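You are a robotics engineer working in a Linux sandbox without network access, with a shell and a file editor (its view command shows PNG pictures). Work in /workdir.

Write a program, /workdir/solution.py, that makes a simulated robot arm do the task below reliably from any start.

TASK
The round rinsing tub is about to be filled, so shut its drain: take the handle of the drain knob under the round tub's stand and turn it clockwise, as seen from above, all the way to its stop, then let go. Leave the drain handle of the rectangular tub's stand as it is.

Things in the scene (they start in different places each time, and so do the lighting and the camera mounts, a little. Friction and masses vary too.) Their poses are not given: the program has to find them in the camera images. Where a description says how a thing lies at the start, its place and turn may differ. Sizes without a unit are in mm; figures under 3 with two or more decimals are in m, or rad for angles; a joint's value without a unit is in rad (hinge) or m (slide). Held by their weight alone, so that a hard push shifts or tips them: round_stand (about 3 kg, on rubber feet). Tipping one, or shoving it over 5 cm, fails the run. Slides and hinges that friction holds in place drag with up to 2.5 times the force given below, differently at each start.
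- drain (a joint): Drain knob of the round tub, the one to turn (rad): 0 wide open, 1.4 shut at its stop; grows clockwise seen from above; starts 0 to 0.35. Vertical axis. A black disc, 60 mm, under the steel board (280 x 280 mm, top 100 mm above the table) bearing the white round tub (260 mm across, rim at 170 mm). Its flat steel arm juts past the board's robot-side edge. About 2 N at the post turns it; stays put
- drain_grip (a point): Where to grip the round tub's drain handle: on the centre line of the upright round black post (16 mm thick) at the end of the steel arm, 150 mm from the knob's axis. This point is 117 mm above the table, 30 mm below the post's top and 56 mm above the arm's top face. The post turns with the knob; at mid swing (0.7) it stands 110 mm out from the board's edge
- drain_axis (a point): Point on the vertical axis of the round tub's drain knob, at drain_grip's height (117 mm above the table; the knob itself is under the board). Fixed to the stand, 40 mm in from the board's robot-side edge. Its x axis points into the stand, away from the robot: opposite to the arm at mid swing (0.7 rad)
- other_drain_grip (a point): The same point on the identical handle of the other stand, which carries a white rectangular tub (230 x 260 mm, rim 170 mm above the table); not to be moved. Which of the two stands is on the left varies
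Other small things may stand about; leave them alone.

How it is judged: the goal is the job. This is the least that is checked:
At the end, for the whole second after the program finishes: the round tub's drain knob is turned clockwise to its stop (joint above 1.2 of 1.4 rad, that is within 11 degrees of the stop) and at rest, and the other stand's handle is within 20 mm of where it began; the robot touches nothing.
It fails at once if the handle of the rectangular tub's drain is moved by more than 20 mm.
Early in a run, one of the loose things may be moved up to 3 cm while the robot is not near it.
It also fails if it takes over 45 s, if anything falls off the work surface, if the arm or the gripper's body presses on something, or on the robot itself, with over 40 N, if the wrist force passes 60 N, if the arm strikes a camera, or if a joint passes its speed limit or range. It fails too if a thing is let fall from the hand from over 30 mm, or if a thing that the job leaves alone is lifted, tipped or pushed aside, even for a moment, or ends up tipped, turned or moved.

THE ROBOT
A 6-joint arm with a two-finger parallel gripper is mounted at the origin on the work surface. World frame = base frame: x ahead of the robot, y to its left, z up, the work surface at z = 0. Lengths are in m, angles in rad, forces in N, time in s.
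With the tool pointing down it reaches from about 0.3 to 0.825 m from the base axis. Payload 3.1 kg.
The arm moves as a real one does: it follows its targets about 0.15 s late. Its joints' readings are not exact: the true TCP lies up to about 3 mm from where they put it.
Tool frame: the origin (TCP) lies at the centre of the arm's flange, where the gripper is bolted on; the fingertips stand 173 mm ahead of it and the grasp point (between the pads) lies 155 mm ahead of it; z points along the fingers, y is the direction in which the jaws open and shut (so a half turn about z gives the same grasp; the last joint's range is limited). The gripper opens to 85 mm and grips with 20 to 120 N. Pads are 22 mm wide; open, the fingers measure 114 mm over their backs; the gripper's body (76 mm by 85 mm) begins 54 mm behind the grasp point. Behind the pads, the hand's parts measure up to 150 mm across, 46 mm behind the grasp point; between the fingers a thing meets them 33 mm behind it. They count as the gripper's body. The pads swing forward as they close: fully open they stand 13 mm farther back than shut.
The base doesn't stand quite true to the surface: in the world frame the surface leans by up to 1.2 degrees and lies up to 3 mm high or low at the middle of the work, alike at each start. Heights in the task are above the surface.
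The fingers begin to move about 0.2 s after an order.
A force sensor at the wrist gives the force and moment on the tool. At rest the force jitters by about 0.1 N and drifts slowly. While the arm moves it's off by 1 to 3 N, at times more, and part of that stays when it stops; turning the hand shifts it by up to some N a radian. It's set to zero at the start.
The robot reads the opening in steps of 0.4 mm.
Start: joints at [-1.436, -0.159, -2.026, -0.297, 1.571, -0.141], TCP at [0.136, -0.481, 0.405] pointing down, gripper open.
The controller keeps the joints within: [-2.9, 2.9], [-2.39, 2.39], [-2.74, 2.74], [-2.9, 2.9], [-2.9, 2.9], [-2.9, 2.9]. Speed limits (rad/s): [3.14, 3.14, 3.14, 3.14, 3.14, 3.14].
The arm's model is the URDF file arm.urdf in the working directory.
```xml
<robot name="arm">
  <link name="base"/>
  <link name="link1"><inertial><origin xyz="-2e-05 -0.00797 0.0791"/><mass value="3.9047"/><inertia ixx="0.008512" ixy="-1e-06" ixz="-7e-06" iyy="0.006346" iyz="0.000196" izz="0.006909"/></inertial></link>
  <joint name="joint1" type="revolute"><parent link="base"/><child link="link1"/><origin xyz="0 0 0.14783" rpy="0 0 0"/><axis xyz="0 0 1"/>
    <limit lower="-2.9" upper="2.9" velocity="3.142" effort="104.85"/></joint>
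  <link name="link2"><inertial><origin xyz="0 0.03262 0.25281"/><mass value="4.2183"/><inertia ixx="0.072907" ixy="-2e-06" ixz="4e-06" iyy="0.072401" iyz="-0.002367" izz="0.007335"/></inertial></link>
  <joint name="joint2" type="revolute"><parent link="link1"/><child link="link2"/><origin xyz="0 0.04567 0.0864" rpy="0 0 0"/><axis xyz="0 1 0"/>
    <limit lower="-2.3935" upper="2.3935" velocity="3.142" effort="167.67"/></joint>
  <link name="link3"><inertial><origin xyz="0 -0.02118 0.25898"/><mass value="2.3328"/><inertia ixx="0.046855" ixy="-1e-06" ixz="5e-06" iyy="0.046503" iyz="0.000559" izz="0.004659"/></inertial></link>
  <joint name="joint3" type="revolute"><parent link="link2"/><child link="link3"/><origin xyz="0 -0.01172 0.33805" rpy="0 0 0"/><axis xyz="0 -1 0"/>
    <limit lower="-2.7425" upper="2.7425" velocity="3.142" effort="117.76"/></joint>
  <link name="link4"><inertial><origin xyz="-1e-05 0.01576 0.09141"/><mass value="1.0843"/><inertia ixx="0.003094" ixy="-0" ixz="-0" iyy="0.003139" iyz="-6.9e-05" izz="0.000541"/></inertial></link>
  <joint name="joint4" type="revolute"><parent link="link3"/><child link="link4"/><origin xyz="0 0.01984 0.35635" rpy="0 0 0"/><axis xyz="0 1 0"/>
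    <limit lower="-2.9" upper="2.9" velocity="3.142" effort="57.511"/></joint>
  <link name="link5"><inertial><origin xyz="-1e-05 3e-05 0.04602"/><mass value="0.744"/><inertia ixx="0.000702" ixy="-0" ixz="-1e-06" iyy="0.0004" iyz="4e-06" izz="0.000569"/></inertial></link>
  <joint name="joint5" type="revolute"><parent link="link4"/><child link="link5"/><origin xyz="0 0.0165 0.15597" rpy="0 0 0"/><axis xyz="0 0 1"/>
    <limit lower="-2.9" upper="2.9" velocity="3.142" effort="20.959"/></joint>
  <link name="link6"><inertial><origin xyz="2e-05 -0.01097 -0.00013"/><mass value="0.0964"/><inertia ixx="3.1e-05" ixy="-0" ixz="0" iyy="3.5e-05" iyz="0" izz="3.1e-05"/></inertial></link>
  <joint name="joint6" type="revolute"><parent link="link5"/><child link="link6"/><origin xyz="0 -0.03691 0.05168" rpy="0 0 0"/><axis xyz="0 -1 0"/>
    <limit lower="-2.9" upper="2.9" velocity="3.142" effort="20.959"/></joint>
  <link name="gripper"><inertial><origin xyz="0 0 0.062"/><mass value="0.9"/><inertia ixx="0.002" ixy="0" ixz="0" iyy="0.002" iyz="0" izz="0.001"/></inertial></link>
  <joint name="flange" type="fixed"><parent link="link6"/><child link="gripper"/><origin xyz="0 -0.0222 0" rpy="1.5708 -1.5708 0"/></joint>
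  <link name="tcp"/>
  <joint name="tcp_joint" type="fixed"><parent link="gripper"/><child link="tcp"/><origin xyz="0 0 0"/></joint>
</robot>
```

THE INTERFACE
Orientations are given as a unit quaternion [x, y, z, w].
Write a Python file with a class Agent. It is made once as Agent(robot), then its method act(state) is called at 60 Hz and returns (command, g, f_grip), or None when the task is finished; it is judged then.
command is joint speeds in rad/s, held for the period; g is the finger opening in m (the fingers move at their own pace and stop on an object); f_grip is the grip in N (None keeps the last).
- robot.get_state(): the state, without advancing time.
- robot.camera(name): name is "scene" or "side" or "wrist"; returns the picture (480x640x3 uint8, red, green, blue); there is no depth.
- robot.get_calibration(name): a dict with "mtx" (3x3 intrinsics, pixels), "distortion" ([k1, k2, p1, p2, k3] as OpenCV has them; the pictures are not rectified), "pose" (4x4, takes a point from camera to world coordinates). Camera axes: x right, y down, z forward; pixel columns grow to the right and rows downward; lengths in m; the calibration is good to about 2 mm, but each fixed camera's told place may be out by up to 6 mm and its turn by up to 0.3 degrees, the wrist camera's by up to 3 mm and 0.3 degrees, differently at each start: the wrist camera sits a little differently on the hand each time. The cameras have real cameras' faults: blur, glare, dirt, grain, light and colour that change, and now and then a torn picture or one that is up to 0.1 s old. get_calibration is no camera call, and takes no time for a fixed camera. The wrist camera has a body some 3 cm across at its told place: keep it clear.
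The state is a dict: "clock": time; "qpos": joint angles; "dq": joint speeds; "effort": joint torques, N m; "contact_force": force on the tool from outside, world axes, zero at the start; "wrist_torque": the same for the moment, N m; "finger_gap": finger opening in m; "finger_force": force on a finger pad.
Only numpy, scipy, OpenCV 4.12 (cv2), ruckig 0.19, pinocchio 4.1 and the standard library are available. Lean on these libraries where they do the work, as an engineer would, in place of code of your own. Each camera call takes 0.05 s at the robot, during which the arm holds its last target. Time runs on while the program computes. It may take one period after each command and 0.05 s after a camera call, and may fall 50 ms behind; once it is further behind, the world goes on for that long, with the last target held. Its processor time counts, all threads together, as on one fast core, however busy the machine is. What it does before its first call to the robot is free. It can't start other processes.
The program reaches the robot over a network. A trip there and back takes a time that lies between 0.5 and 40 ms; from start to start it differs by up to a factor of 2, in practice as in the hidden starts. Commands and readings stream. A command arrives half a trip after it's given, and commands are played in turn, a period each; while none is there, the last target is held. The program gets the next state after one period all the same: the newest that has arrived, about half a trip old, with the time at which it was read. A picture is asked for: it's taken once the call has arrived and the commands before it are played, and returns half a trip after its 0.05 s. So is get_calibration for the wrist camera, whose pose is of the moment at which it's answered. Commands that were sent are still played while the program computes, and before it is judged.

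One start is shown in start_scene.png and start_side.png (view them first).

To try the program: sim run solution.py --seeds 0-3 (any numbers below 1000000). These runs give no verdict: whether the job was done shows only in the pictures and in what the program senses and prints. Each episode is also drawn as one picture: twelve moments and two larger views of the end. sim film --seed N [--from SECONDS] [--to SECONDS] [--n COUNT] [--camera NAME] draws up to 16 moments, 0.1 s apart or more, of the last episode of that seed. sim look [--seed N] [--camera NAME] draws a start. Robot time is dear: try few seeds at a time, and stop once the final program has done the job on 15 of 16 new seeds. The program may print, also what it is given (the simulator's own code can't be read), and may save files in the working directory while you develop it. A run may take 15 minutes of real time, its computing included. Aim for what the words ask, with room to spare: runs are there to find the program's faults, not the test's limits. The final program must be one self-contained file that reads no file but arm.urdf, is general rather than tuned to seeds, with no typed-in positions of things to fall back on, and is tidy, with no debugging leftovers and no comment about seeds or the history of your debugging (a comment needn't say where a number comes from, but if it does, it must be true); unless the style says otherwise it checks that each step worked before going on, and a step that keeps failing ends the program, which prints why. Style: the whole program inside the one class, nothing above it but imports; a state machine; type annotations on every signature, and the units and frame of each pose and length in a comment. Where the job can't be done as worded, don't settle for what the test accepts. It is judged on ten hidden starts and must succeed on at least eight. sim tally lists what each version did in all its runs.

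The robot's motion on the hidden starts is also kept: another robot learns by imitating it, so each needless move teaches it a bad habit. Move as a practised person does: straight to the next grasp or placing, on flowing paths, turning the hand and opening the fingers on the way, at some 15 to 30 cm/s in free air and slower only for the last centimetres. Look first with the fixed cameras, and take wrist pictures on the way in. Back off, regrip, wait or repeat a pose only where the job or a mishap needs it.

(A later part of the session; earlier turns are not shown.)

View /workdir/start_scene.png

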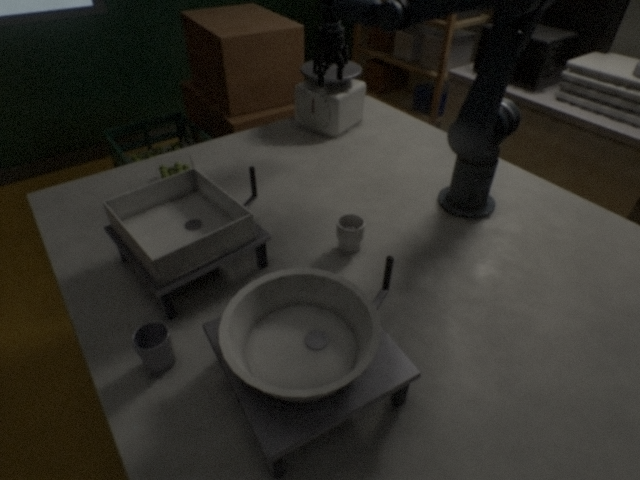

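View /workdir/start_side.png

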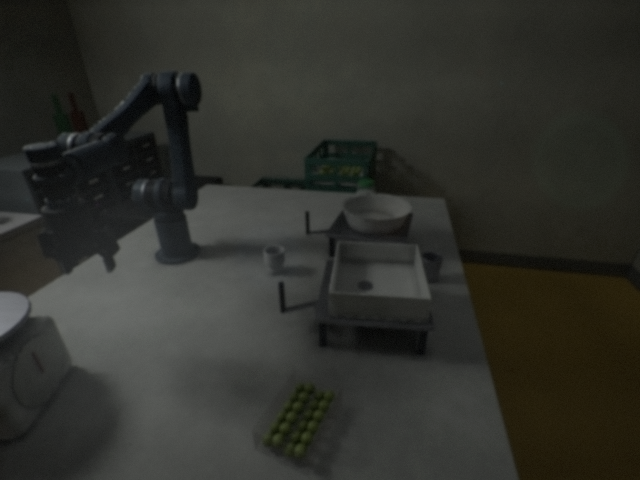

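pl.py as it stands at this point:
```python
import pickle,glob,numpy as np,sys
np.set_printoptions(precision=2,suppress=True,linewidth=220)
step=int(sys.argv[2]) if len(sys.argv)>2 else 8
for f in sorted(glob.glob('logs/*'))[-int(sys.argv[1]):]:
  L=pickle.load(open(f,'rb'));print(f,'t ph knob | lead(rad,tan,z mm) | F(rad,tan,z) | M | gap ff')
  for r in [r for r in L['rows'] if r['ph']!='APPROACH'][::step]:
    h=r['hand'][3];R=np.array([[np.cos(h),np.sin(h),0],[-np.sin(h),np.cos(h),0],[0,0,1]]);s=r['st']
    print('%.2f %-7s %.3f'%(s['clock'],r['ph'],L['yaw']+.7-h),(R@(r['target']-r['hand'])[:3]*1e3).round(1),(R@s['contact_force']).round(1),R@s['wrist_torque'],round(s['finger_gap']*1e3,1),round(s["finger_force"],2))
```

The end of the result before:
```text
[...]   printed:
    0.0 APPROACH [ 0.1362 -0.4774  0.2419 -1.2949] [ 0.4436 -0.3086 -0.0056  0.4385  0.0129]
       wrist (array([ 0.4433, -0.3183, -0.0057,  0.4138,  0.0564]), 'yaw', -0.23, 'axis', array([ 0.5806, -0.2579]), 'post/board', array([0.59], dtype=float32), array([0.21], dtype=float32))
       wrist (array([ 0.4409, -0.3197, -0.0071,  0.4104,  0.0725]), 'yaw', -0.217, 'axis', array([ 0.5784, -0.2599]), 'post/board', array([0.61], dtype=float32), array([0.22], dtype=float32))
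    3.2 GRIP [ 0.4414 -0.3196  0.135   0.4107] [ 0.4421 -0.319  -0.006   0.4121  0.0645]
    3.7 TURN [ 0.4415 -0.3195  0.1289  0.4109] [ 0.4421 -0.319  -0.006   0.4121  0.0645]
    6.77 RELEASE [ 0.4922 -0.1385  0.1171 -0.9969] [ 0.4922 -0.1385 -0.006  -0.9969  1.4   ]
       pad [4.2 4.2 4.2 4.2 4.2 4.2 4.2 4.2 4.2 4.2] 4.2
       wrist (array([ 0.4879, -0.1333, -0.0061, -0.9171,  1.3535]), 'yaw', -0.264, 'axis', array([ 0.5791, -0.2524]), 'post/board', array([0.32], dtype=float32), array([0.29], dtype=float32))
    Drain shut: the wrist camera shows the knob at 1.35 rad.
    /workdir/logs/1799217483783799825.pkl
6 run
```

```bash
cd /workdir; cat > pl.py <<'E'
import pickle,glob,numpy as np,sys
np.set_printoptions(precision=2,suppress=True,linewidth=220)
step=int(sys.argv[1])
for k in sys.argv[2:]:
  f=glob.glob(f'logs/*{k}.pkl')[0]
  L=pickle.load(open(f,'rb'));print(f,'t ph knob | lead(rad,tan,z mm) | F(rad,tan,z) | M | gap ff')
  rows=[r for r in L['rows'] if r['ph'] in('GRIP','TURN','RELEASE')];x=rows[0]['fix'];yaw=x[3]+x[4]-.7;ax=x[:2]+.15*np.array([np.cos(x[3]),np.sin(x[3])])
  for r in rows[::step][:45]:
    h=r['hand'][3];R=np.array([[np.cos(h),np.sin(h),0],[-np.sin(h),np.cos(h),0],[0,0,1]]);s=r['st'];v=ax-r['hand'][:2]
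    print('%.2f %-7s %.3f %.3f r%.1f z%.1f'%(s['clock'],r['ph'],yaw+.7-h,yaw+.7-np.arctan2(v[1],v[0]),np.hypot(*v)*1e3,(r['hand'][2]-x[2])*1e3),(R@(r['target']-r['hand'])[:3]*1e3).round(1),(R@s['contact_force']).round(1),R@s['wrist_torque'],round(s['finger_gap']*1e3,1),round(s['finger_force'],2))
E
python pl.py 7 024200 129541 799825; python pl.py 7 722106 | head -14
python - <<'E'
import pickle,glob,numpy as np,cv2
rows=[]
for k in('024200','129541','799825'):
    L=pickle.load(open(glob.glob(f'logs/*{k}.pkl')[0],'rb'));P=[p for n,p,a,b in L['pics'] if n=='wrist'];rows.append(np.hstack([P[1],P[2],L['pics'][0][1]]))
cv2.imwrite('pics/t.png',(255*(np.vstack(rows)[...,::-1]/255)**.7).astype(np.uint8))
E
```

View /workdir/pics/t.png

```text
logs/1799217452833024200.pkl t ph knob | lead(rad,tan,z mm) | F(rad,tan,z) | M | gap ff
2.93 GRIP    0.184 0.189 r148.6 z140.7 [-1.4 -0.4 -5.7] [ 0.8  0.4 -0.7] [ 0.02 -0.01 -0.02] 56.2 0.0
3.05 GRIP    0.185 0.189 r149.3 z136.1 [-0.7 -0.4 -1.1] [ 0.1  0.2 -1.3] [ 0.02  0.   -0.02] 56.2 0.0
3.17 GRIP    0.186 0.187 r149.7 z135.1 [-0.3 -0.1 -0.1] [ 0.8  0.  -0.5] [ 0.02 -0.   -0.02] 55.4 0.0
3.28 GRIP    0.186 0.187 r149.9 z134.9 [-0.1 -0.1  0.1] [ 0.8 -0.  -0.6] [ 0.02  0.01 -0.01] 38.9 0.0
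3.40 GRIP    0.186 0.187 r150.0 z134.8 [ 0.  -0.2  0.2] [0.7 4.4 1.5] [ 0.77  0.07 -0.01] 21.7 2.1
3.52 TURN    0.186 0.187 r150.1 z135.0 [0.1 0.2 0. ] [0.5 3.8 3.3] [ 0.67  0.06 -0.01] 16.1 2.87
3.63 TURN    0.188 0.187 r150.1 z134.9 [0.2 4.4 0.1] [0.4 3.5 3.6] [0.57 0.   0.  ] 16.1 2.83
3.75 TURN    0.205 0.195 r150.2 z134.2 [ 0.7 13.6  0.8] [ 2.4 -5.6  4.9] [-0.94 -0.22 -0.01] 16.1 2.69
3.87 TURN    0.253 0.242 r150.7 z133.6 [ 2.1 21.7  1.4] [ 4.  -5.   4.4] [-0.93 -0.4  -0.02] 16.1 3.09
3.98 TURN    0.337 0.323 r151.3 z133.4 [ 3.1 25.9  1.6] [ 4.3 -4.4  4.9] [-0.91 -0.7   0.  ] 16.1 3.23
4.10 TURN    0.439 0.423 r151.7 z133.3 [ 3.7 27.2  1.7] [ 2.6 -4.2  2. ] [-0.92 -0.43  0.01] 16.1 3.32
4.22 TURN    0.548 0.527 r152.3 z133.2 [ 4.3 28.   1.8] [ 3.  -4.7  0.4] [-0.9  -0.51  0.  ] 16.1 3.33
4.33 TURN    0.658 0.630 r152.8 z133.0 [ 4.8 28.8  2. ] [ 4.4 -3.8  0.1] [-0.88 -0.63  0.02] 16.1 3.23
4.45 TURN    0.769 0.732 r153.3 z132.9 [ 5.2 30.   2.1] [ 5.1 -3.1 -1. ] [-0.84 -0.77  0.02] 16.1 3.03
4.57 TURN    0.882 0.830 r153.8 z132.8 [ 5.5 31.6  2.2] [ 5.9 -3.7 -0.2] [-0.79 -0.87  0.03] 16.1 2.74
4.68 TURN    0.992 0.923 r155.0 z132.6 [ 6.5 34.2  2.4] [-0.4 -5.7  0. ] [-0.9   0.06 -0.01] 16.1 2.52
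4.80 TURN    1.107 1.021 r154.9 z132.3 [ 5.9 34.5  2.4] [-6.3 -5.   2.4] [-1.04  0.94 -0.05] 16.1 3.0
4.92 TURN    1.210 1.122 r154.0 z131.6 [ 4.2 28.8  2.3] [-5.3 -5.7  1.7] [-0.98  0.85 -0.05] 16.1 2.93
5.03 TURN    1.290 1.202 r153.1 z131.0 [ 2.7 20.3  2.1] [-5.2 -5.6  0.7] [-0.91  0.77 -0.03] 16.1 2.8
5.15 TURN    1.336 1.248 r152.6 z130.5 [ 2.  14.   1.8] [-3.3 -4.8  2.8] [-0.87  0.68 -0.03] 16.1 2.71
5.27 TURN    1.354 1.265 r152.3 z130.3 [ 1.7 13.7  1.1] [-3.8 -5.4  2.3] [-0.88  0.7  -0.02] 16.1 2.77
5.38 TURN    1.367 1.277 r152.1 z130.2 [ 1.5 13.8  0.4] [-3.6 -5.8  1.9] [-0.9   0.71 -0.03] 16.1 2.88
5.50 TURN    1.381 1.290 r151.9 z130.1 [ 1.3 13.7 -0.3] [-5.2 -5.3  1.9] [-0.87  0.87 -0.03] 16.1 2.99
5.62 TURN    1.394 1.303 r151.6 z130.0 [ 1. 14. -1.] [-4.5 -5.4  2.1] [-0.89  0.83 -0.03] 16.1 3.09
5.73 TURN    1.408 1.316 r151.1 z129.6 [ 0.5 14.  -1.4] [-4.7 -5.2  3.5] [-0.88  0.81 -0.03] 16.1 3.17
5.85 TURN    1.421 1.330 r150.6 z129.2 [ 0.  14.  -1.8] [-4.  -5.5  4.1] [-0.88  0.73 -0.02] 16.1 3.25
5.97 TURN    1.435 1.343 r150.2 z128.6 [-0.4 14.  -2.1] [-4.4 -5.2  5.2] [-0.86  0.71 -0.01] 16.1 3.29
6.08 TURN    1.449 1.357 r149.8 z128.1 [-0.8 14.  -2.3] [-3.  -4.8  5.4] [-0.86  0.61 -0.01] 16.1 3.34
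6.20 TURN    1.463 1.371 r149.5 z127.4 [-1.1 14.  -2.5] [-3.2 -4.3  5.5] [-0.85  0.58 -0.01] 16.1 3.37
6.32 RELEASE 1.477 1.385 r149.2 z126.7 [-0.9  8.  -1.5] [-3.2 -5.1  5.8] [-0.84  0.53  0.01] 16.1 3.39
6.43 RELEASE 1.487 1.394 r149.0 z126.3 [-0.1 -1.3  0.5] [-1.4 -0.6  4.2] [-0.09  0.29 -0.01] 16.1 2.24
6.55 RELEASE 1.485 1.388 r149.0 z125.8 [-0.2 -0.7  1. ] [ 0.2  0.2 -0.3] [-0.01  0.02 -0.01] 18.3 0.0
logs/1799217479491129541.pkl t ph knob | lead(rad,tan,z mm) | F(rad,tan,z) | M | gap ff
3.29 GRIP    0.374 0.377 r149.8 z140.8 [-0.2 -0.3 -5.8] [ 3.7  2.4 -0.7] [ 0.11 -0.16  0.03] 56.2 0.0
3.41 GRIP    0.375 0.377 r150.1 z136.2 [ 0.1 -0.3 -1.2] [ 3.4  2.  -0.3] [ 0.11 -0.16  0.04] 56.2 0.0
3.52 GRIP    0.375 0.375 r150.1 z135.2 [ 0.1 -0.1 -0.2] [ 3.7  2.2 -0.4] [ 0.11 -0.16  0.03] 55.4 0.0
3.64 GRIP    0.375 0.375 r150.1 z134.9 [ 0.1 -0.   0.1] [ 3.7  2.2 -0.5] [ 0.1  -0.17  0.04] 38.9 0.0
3.76 GRIP    0.375 0.375 r150.1 z134.8 [ 0.1 -0.   0.2] [ 3.7  2.1 -0.4] [ 0.11 -0.16  0.03] 21.7 0.0
3.88 TURN    0.374 0.378 r149.9 z134.7 [-0.1 -0.1  0.3] [2.2 6.6 2.3] [0.88 0.05 0.06] 16.1 2.9
3.99 TURN    0.376 0.378 r149.9 z134.7 [-0.   4.1  0.3] [2.2 6.3 2.6] [0.81 0.06 0.07] 16.1 2.88
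4.11 TURN    0.395 0.381 r150.5 z134.1 [ 1.  13.9  0.9] [ 7.  -2.7  2.2] [-0.83 -0.82  0.05] 16.1 2.62
4.22 TURN    0.455 0.401 r154.9 z132.9 [ 5.8 26.4  2.1] [ 7.1 -3.8  0.4] [-0.83 -0.91  0.03] 16.1 2.92
4.34 TURN    0.540 0.468 r156.6 z132.6 [ 7.8 32.8  2.4] [ 2.3 -3.5  2.1] [-0.92  0.09 -0.02] 16.1 2.73
4.46 TURN    0.645 0.560 r156.5 z132.3 [ 7.6 35.5  2.7] [-4.1 -4.   3.9] [-1.04  0.9  -0.07] 16.1 3.19
4.58 TURN    0.752 0.662 r155.6 z131.8 [ 6.7 36.4  3.2] [-3.3 -4.6  1.5] [-1.02  0.96 -0.08] 16.1 3.24
4.69 TURN    0.860 0.768 r154.4 z131.3 [ 5.5 36.8  3.7] [-3.7 -5.1  0.9] [-0.99  0.88 -0.07] 16.1 3.2
4.81 TURN    0.969 0.875 r153.2 z130.9 [ 4.2 36.9  4.1] [-2.8 -3.6  1.7] [-0.96  0.85 -0.05] 16.1 3.19
4.92 TURN    1.077 0.983 r151.8 z130.6 [ 2.8 36.4  4.3] [-3.1 -4.6 -0.2] [-0.96  0.85 -0.05] 16.1 3.21
5.04 TURN    1.183 1.090 r151.9 z130.5 [ 2.2 31.5  3.7] [-1.7 -4.5 -1.2] [-0.87  0.62 -0.04] 16.1 3.47
5.16 TURN    1.270 1.179 r151.9 z130.0 [ 1.6 23.3  3.4] [-3.8 -3.7  5.1] [-0.88  0.9  -0.05] 16.1 4.13
5.28 TURN    1.325 1.236 r151.5 z129.5 [ 0.9 15.6  3. ] [-5.3 -4.4  4.4] [-0.87  0.98 -0.05] 16.1 4.41
5.39 TURN    1.349 1.259 r151.1 z129.0 [ 0.5 13.7  2.6] [-4.1 -4.4  4.8] [-0.84  0.86 -0.04] 16.1 4.45
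5.51 TURN    1.362 1.271 r150.7 z128.6 [ 0.  14.1  2.3] [-3.6 -4.3  6.1] [-0.84  0.81 -0.04] 16.1 4.46
5.62 TURN    1.376 1.285 r150.3 z128.1 [-0.4 13.8  2. ] [-3.9 -4.6  7.1] [-0.86  0.81 -0.03] 16.1 4.47
5.74 TURN    1.389 1.298 r149.9 z127.5 [-0.7 13.9  1.7] [-3.6 -4.2  7.6] [-0.87  0.77 -0.02] 16.1 4.47
5.86 TURN    1.402 1.311 r149.5 z126.9 [-1.1 13.9  1.5] [-2.8 -3.9  7.1] [-0.83  0.63 -0.03] 16.1 4.44
5.97 TURN    1.416 1.326 r149.2 z126.3 [-1.4 13.9  1.3] [-3.1 -3.8  7.3] [-0.84  0.6  -0.01] 16.1 4.45
6.09 TURN    1.430 1.340 r148.9 z125.6 [-1.7 13.9  1.1] [-3.1 -4.4  8. ] [-0.83  0.61 -0.02] 16.1 4.47
6.21 TURN    1.444 1.354 r148.6 z125.0 [-2.  13.8  1. ] [-2.8 -4.7  8.4] [-0.84  0.58 -0.02] 16.1 4.47
6.33 TURN    1.458 1.368 r148.3 z124.2 [-2.3 13.7  0.9] [-2.4 -4.2  8.8] [-0.85  0.56 -0.01] 16.1 4.48
6.44 TURN    1.472 1.382 r148.1 z123.5 [-2.5 13.7  0.8] [-1.4 -4.   8.4] [-0.81  0.47 -0.01] 16.1 4.48
6.56 RELEASE 1.484 1.395 r147.9 z122.8 [-0.2 -1.   0.7] [-2.1 -3.   8.7] [-0.71  0.43 -0.01] 16.1 4.38
6.67 RELEASE 1.485 1.394 r147.6 z122.6 [-0.3 -1.5  0.8] [0.1 1.1 1.6] [ 0.1   0.03 -0.01] 16.1 1.08
9.32 GRIP    1.355 1.387 r157.7 z138.0 [ 0.4 -0.3 -3.7] [ 0.9  1.3 -0.7] [ 0.06 -0.02 -0.01] 56.2 0.0
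9.43 GRIP    1.355 1.386 r157.5 z134.9 [ 0.3 -0.  -0.6] [ 0.7  1.7 -0.6] [ 0.07 -0.02 -0.02] 56.2 0.0
9.55 GRIP    1.356 1.386 r157.3 z134.3 [ 0.1  0.  -0. ] [ 0.9  1.6 -0.4] [ 0.07 -0.02 -0.  ] 48.8 0.0
9.67 GRIP    1.356 1.385 r157.3 z134.2 [0.  0.1 0.1] [ 0.8  1.4 -0.5] [ 0.07 -0.02 -0.01] 31.6 0.0
9.78 GRIP    1.356 1.395 r157.7 z134.2 [ 0.4 -1.4  0.1] [ 2.2  2.3 -0.5] [ 0.21 -0.15 -0.02] 16.1 0.52
9.90 TURN    1.355 1.395 r157.8 z134.2 [ 0.5 -1.2  0. ] [ 2.   1.9 -0.3] [ 0.1  -0.21 -0.  ] 16.1 1.4
10.02 TURN    1.355 1.395 r157.8 z134.2 [ 0.6  2.7 -0.6] [1.2 1.6 0.7] [ 0.05 -0.09 -0.  ] 16.1 1.4
10.13 TURN    1.373 1.396 r157.7 z133.0 [ 0.6  8.3 -0.3] [1.1 2.1 2.1] [ 0.07 -0.09 -0.02] 16.1 1.21
10.25 RELEASE 1.405 1.399 r158.9 z129.5 [0.9 5.9 1.6] [-0.9 -5.1  3.4] [-0.89  0.29 -0.05] 16.1 2.81
10.37 RELEASE 1.423 1.416 r158.7 z129.1 [-0.3 -2.7  0.6] [-1.8 -1.9  1.5] [-0.45  0.38 -0.04] 16.1 1.93
10.48 RELEASE 1.409 1.414 r158.2 z129.0 [-0.7 -2.5  0.6] [ 0.5  1.6 -0.3] [ 0.08 -0.03 -0.01] 18.3 0.0
13.21 GRIP    1.369 1.398 r160.5 z133.8 [-0.4  0.2 -1.5] [ 1.   1.5 -0.8] [ 0.06 -0.01  0.  ] 56.2 0.0
13.32 GRIP    1.369 1.397 r160.7 z132.4 [-0.1  0.3 -0.2] [ 0.8  1.5 -0.5] [ 0.08 -0.03 -0.01] 56.2 0.0
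13.44 GRIP    1.368 1.397 r160.8 z132.2 [-0.1  0.3  0.1] [ 1.1  1.6 -0.4] [ 0.06 -0.04 -0.  ] 44.0 0.0
13.56 GRIP    1.368 1.399 r161.0 z132.1 [ 0.1 -0.   0.2] [ 1.2  1.5 -0.3] [ 0.07 -0.03  0.01] 26.4 0.0
logs/1799217483783799825.pkl t ph knob | lead(rad,tan,z mm) | F(rad,tan,z) | M | gap ff
3.20 GRIP    0.066 0.063 r150.8 z141.0 [ 0.8  0.3 -6. ] [-0.2 -3.6 -0.5] [ 0.02 -0.01  0.09] 56.2 0.0
3.32 GRIP    0.066 0.063 r150.9 z136.2 [ 0.9  0.2 -1.2] [-0.2 -3.3 -0.6] [0.01 0.01 0.07] 56.2 0.0
3.43 GRIP    0.066 0.062 r150.8 z135.2 [ 0.8  0.4 -0.2] [-0.  -3.3 -0.3] [ 0.01 -0.01  0.07] 55.4 0.0
3.55 GRIP    0.066 0.062 r150.8 z134.9 [0.8 0.4 0.1] [-0.1 -3.4 -0.5] [0.   0.   0.07] 38.9 0.0
3.67 GRIP    0.066 0.062 r150.8 z134.8 [0.8 0.3 0.2] [-0.5  0.3  1.6] [0.63 0.15 0.11] 21.7 1.76
3.78 TURN    0.066 0.062 r150.8 z134.9 [0.8 0.6 0.1] [-1.8 -0.3  2.9] [0.54 0.26 0.1 ] 16.1 2.57
3.90 TURN    0.067 0.063 r150.8 z134.9 [0.8 4.8 0.1] [-1.6 -0.6  3.3] [0.48 0.21 0.11] 16.1 2.57
4.02 TURN    0.085 0.069 r151.1 z134.2 [ 1.5 14.1  0.8] [ 1.8 -6.9  4.3] [-0.71 -0.37  0.07] 16.1 2.45
4.13 TURN    0.136 0.112 r152.2 z133.3 [ 3.4 23.   1.7] [ 3.7 -6.2  3.1] [-0.7  -0.6   0.08] 16.1 3.01
4.25 TURN    0.219 0.191 r152.5 z133.2 [ 4.2 27.5  1.8] [ 2.5 -7.6  1.7] [-0.71 -0.41  0.07] 16.1 2.89
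4.37 TURN    0.320 0.287 r152.8 z133.1 [ 4.7 29.4  1.9] [ 1.8 -6.4  1. ] [-0.67 -0.5   0.08] 16.1 1.96
4.48 TURN    0.428 0.388 r153.2 z132.9 [ 5.1 30.6  2.1] [ 0.1 -6.8  2.9] [-0.73  0.02  0.04] 16.1 1.93
4.60 TURN    0.538 0.490 r153.3 z132.5 [ 5.1 31.7  2.5] [-3.2 -6.3  3.9] [-0.79  0.62 -0.01] 16.1 2.18
4.72 TURN    0.649 0.596 r153.0 z132.0 [ 4.8 32.1  3. ] [-3.6 -7.8  1.7] [-0.78  0.76  0.  ] 16.1 2.25
4.83 TURN    0.759 0.703 r152.5 z131.5 [ 4.1 32.3  3.5] [-2.8 -6.8  1. ] [-0.75  0.71 -0.01] 16.1 2.24
4.95 TURN    0.867 0.811 r151.8 z131.1 [ 3.5 32.5  3.9] [-3.  -6.6  0.3] [-0.74  0.7  -0.  ] 16.1 2.25
5.07 TURN    0.976 0.919 r151.4 z130.9 [ 3.1 32.6  4.1] [-5.  -6.2 -0.5] [-0.72  0.79 -0.01] 16.1 2.44
5.18 TURN    1.084 1.027 r152.2 z130.8 [ 3.6 31.3  4. ] [ 0.8 -5.4  0.6] [-0.56 -0.06  0.03] 16.1 2.79
5.30 TURN    1.187 1.130 r152.2 z130.4 [ 2.9 25.5  3.6] [-5.9 -4.8  3.9] [-0.7   1.02 -0.02] 16.1 3.76
5.42 TURN    1.267 1.212 r151.9 z130.0 [ 1.9 17.1  3.2] [-7.1 -5.2  5.1] [-0.67  1.11 -0.03] 16.1 4.29
5.53 TURN    1.314 1.259 r151.6 z129.6 [ 1.4 11.8  2.8] [-5.7 -4.7  5.9] [-0.62  1.04 -0.03] 16.1 4.43
5.65 TURN    1.337 1.282 r151.2 z129.1 [ 1.  11.2  2.4] [-4.3 -4.6  5.8] [-0.61  0.93 -0.02] 16.1 4.42
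5.77 TURN    1.356 1.301 r150.9 z128.7 [0.6 9.7 2.1] [-3.8 -4.9  6.6] [-0.6   0.87 -0.02] 16.1 4.4
5.88 TURN    1.370 1.315 r150.5 z128.2 [0.3 9.6 1.8] [-4.4 -5.2  6.9] [-0.61  0.81 -0.01] 16.1 4.34
6.00 TURN    1.382 1.327 r150.2 z127.6 [-0.   9.8  1.5] [-3.8 -4.8  7.9] [-0.61  0.74 -0.01] 16.1 4.3
6.12 TURN    1.396 1.341 r149.9 z127.0 [-0.3  9.9  1.3] [-2.9 -4.4  7.7] [-0.58  0.61 -0.  ] 16.1 4.23
6.23 TURN    1.410 1.355 r149.6 z126.4 [-0.6  9.8  1.1] [-3.2 -4.6  7.4] [-0.61  0.62 -0.  ] 16.1 4.22
6.35 TURN    1.423 1.369 r149.4 z125.7 [-0.8  9.8  1. ] [-2.9 -5.1  8. ] [-0.6   0.55 -0.01] 16.1 4.2
6.47 TURN    1.438 1.383 r149.2 z125.0 [-1.   9.8  0.9] [-2.4 -4.7  8.5] [-0.6   0.5  -0.01] 16.1 4.18
6.58 TURN    1.452 1.397 r149.0 z124.3 [-1.2  9.7  0.8] [-2.1 -4.8  8.2] [-0.59  0.47  0.  ] 16.1 4.18
6.70 TURN    1.466 1.412 r148.8 z123.5 [-1.4  9.7  0.7] [-1.9 -4.2  8.8] [-0.57  0.4   0.02] 16.1 4.17
6.82 RELEASE 1.479 1.426 r148.6 z122.8 [-0.4  1.1  0.5] [-2.2 -3.9  8.1] [-0.59  0.4  -0.  ] 16.1 4.17
6.93 RELEASE 1.484 1.429 r148.5 z122.5 [-0.2 -1.4  0.6] [-3.6 -3.6  6.4] [-0.43  0.74  0.  ] 16.1 3.61
logs/1799217466824722106.pkl t ph knob | lead(rad,tan,z mm) | F(rad,tan,z) | M | gap ff
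4.66 GRIP    0.121 0.136 r150.4 z140.6 [ 0.3 -1.8 -5.6] [-2.8 -0.1 -0.9] [ 0.01 -0.07  0.04] 56.2 0.0
4.78 GRIP    0.122 0.131 r150.4 z136.1 [ 0.4 -1.  -1.1] [-3.   0.2 -0.9] [ 0.01 -0.07  0.06] 56.2 0.0
4.89 GRIP    0.123 0.127 r150.1 z135.2 [ 0.1 -0.4 -0.2] [-2.7 -0.  -0.4] [ 0.02 -0.09  0.05] 54.7 0.0
5.01 GRIP    0.124 0.125 r150.1 z134.9 [ 0.1 -0.1  0.1] [-2.9  0.2 -0.3] [ 0.02 -0.08  0.05] 37.8 0.0
5.12 GRIP    0.124 0.124 r150.1 z134.8 [ 0.1 -0.   0.2] [-3.   0.1 -0.3] [ 0.02 -0.08  0.05] 20.2 0.0
5.24 GRIP    0.124 0.117 r150.1 z134.8 [0.1 1.1 0.2] [-2.9  0.  -0.5] [ 0.01 -0.09  0.04] 16.1 0.19
5.36 GRIP    0.124 0.117 r150.1 z134.8 [0.1 1.1 0.2] [-3.   0.1 -0.4] [ 0.05 -0.08  0.05] 16.1 0.24
5.47 GRIP    0.124 0.117 r150.1 z134.8 [0.1 1.1 0.2] [-3.   0.2 -0.4] [ 0.03 -0.1   0.05] 16.1 0.21
5.59 GRIP    0.124 0.117 r150.1 z134.8 [0.1 1.1 0.2] [-3.   0.1 -0.6] [ 0.02 -0.09  0.05] 16.1 0.21
5.71 GRIP    0.124 0.117 r150.1 z134.8 [0.1 1.1 0.2] [-3.   0.1 -0.4] [ 0.03 -0.09  0.05] 16.1 0.22
5.83 GRIP    0.124 0.117 r150.1 z134.8 [0.1 1.1 0.2] [-3.1  0.  -0.5] [ 0.03 -0.1   0.05] 16.1 0.22
5.94 RELEASE 0.124 0.117 r150.1 z134.8 [0.  0.1 0. ] [-3.1  0.1 -0.4] [ 0.02 -0.1   0.05] 16.1 0.21
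6.06 RELEASE 0.125 0.117 r150.2 z134.7 [0.1 0.  0.1] [-2.6  0.5  0.9] [ 0.06 -0.18  0.05] 16.1 0.78
```

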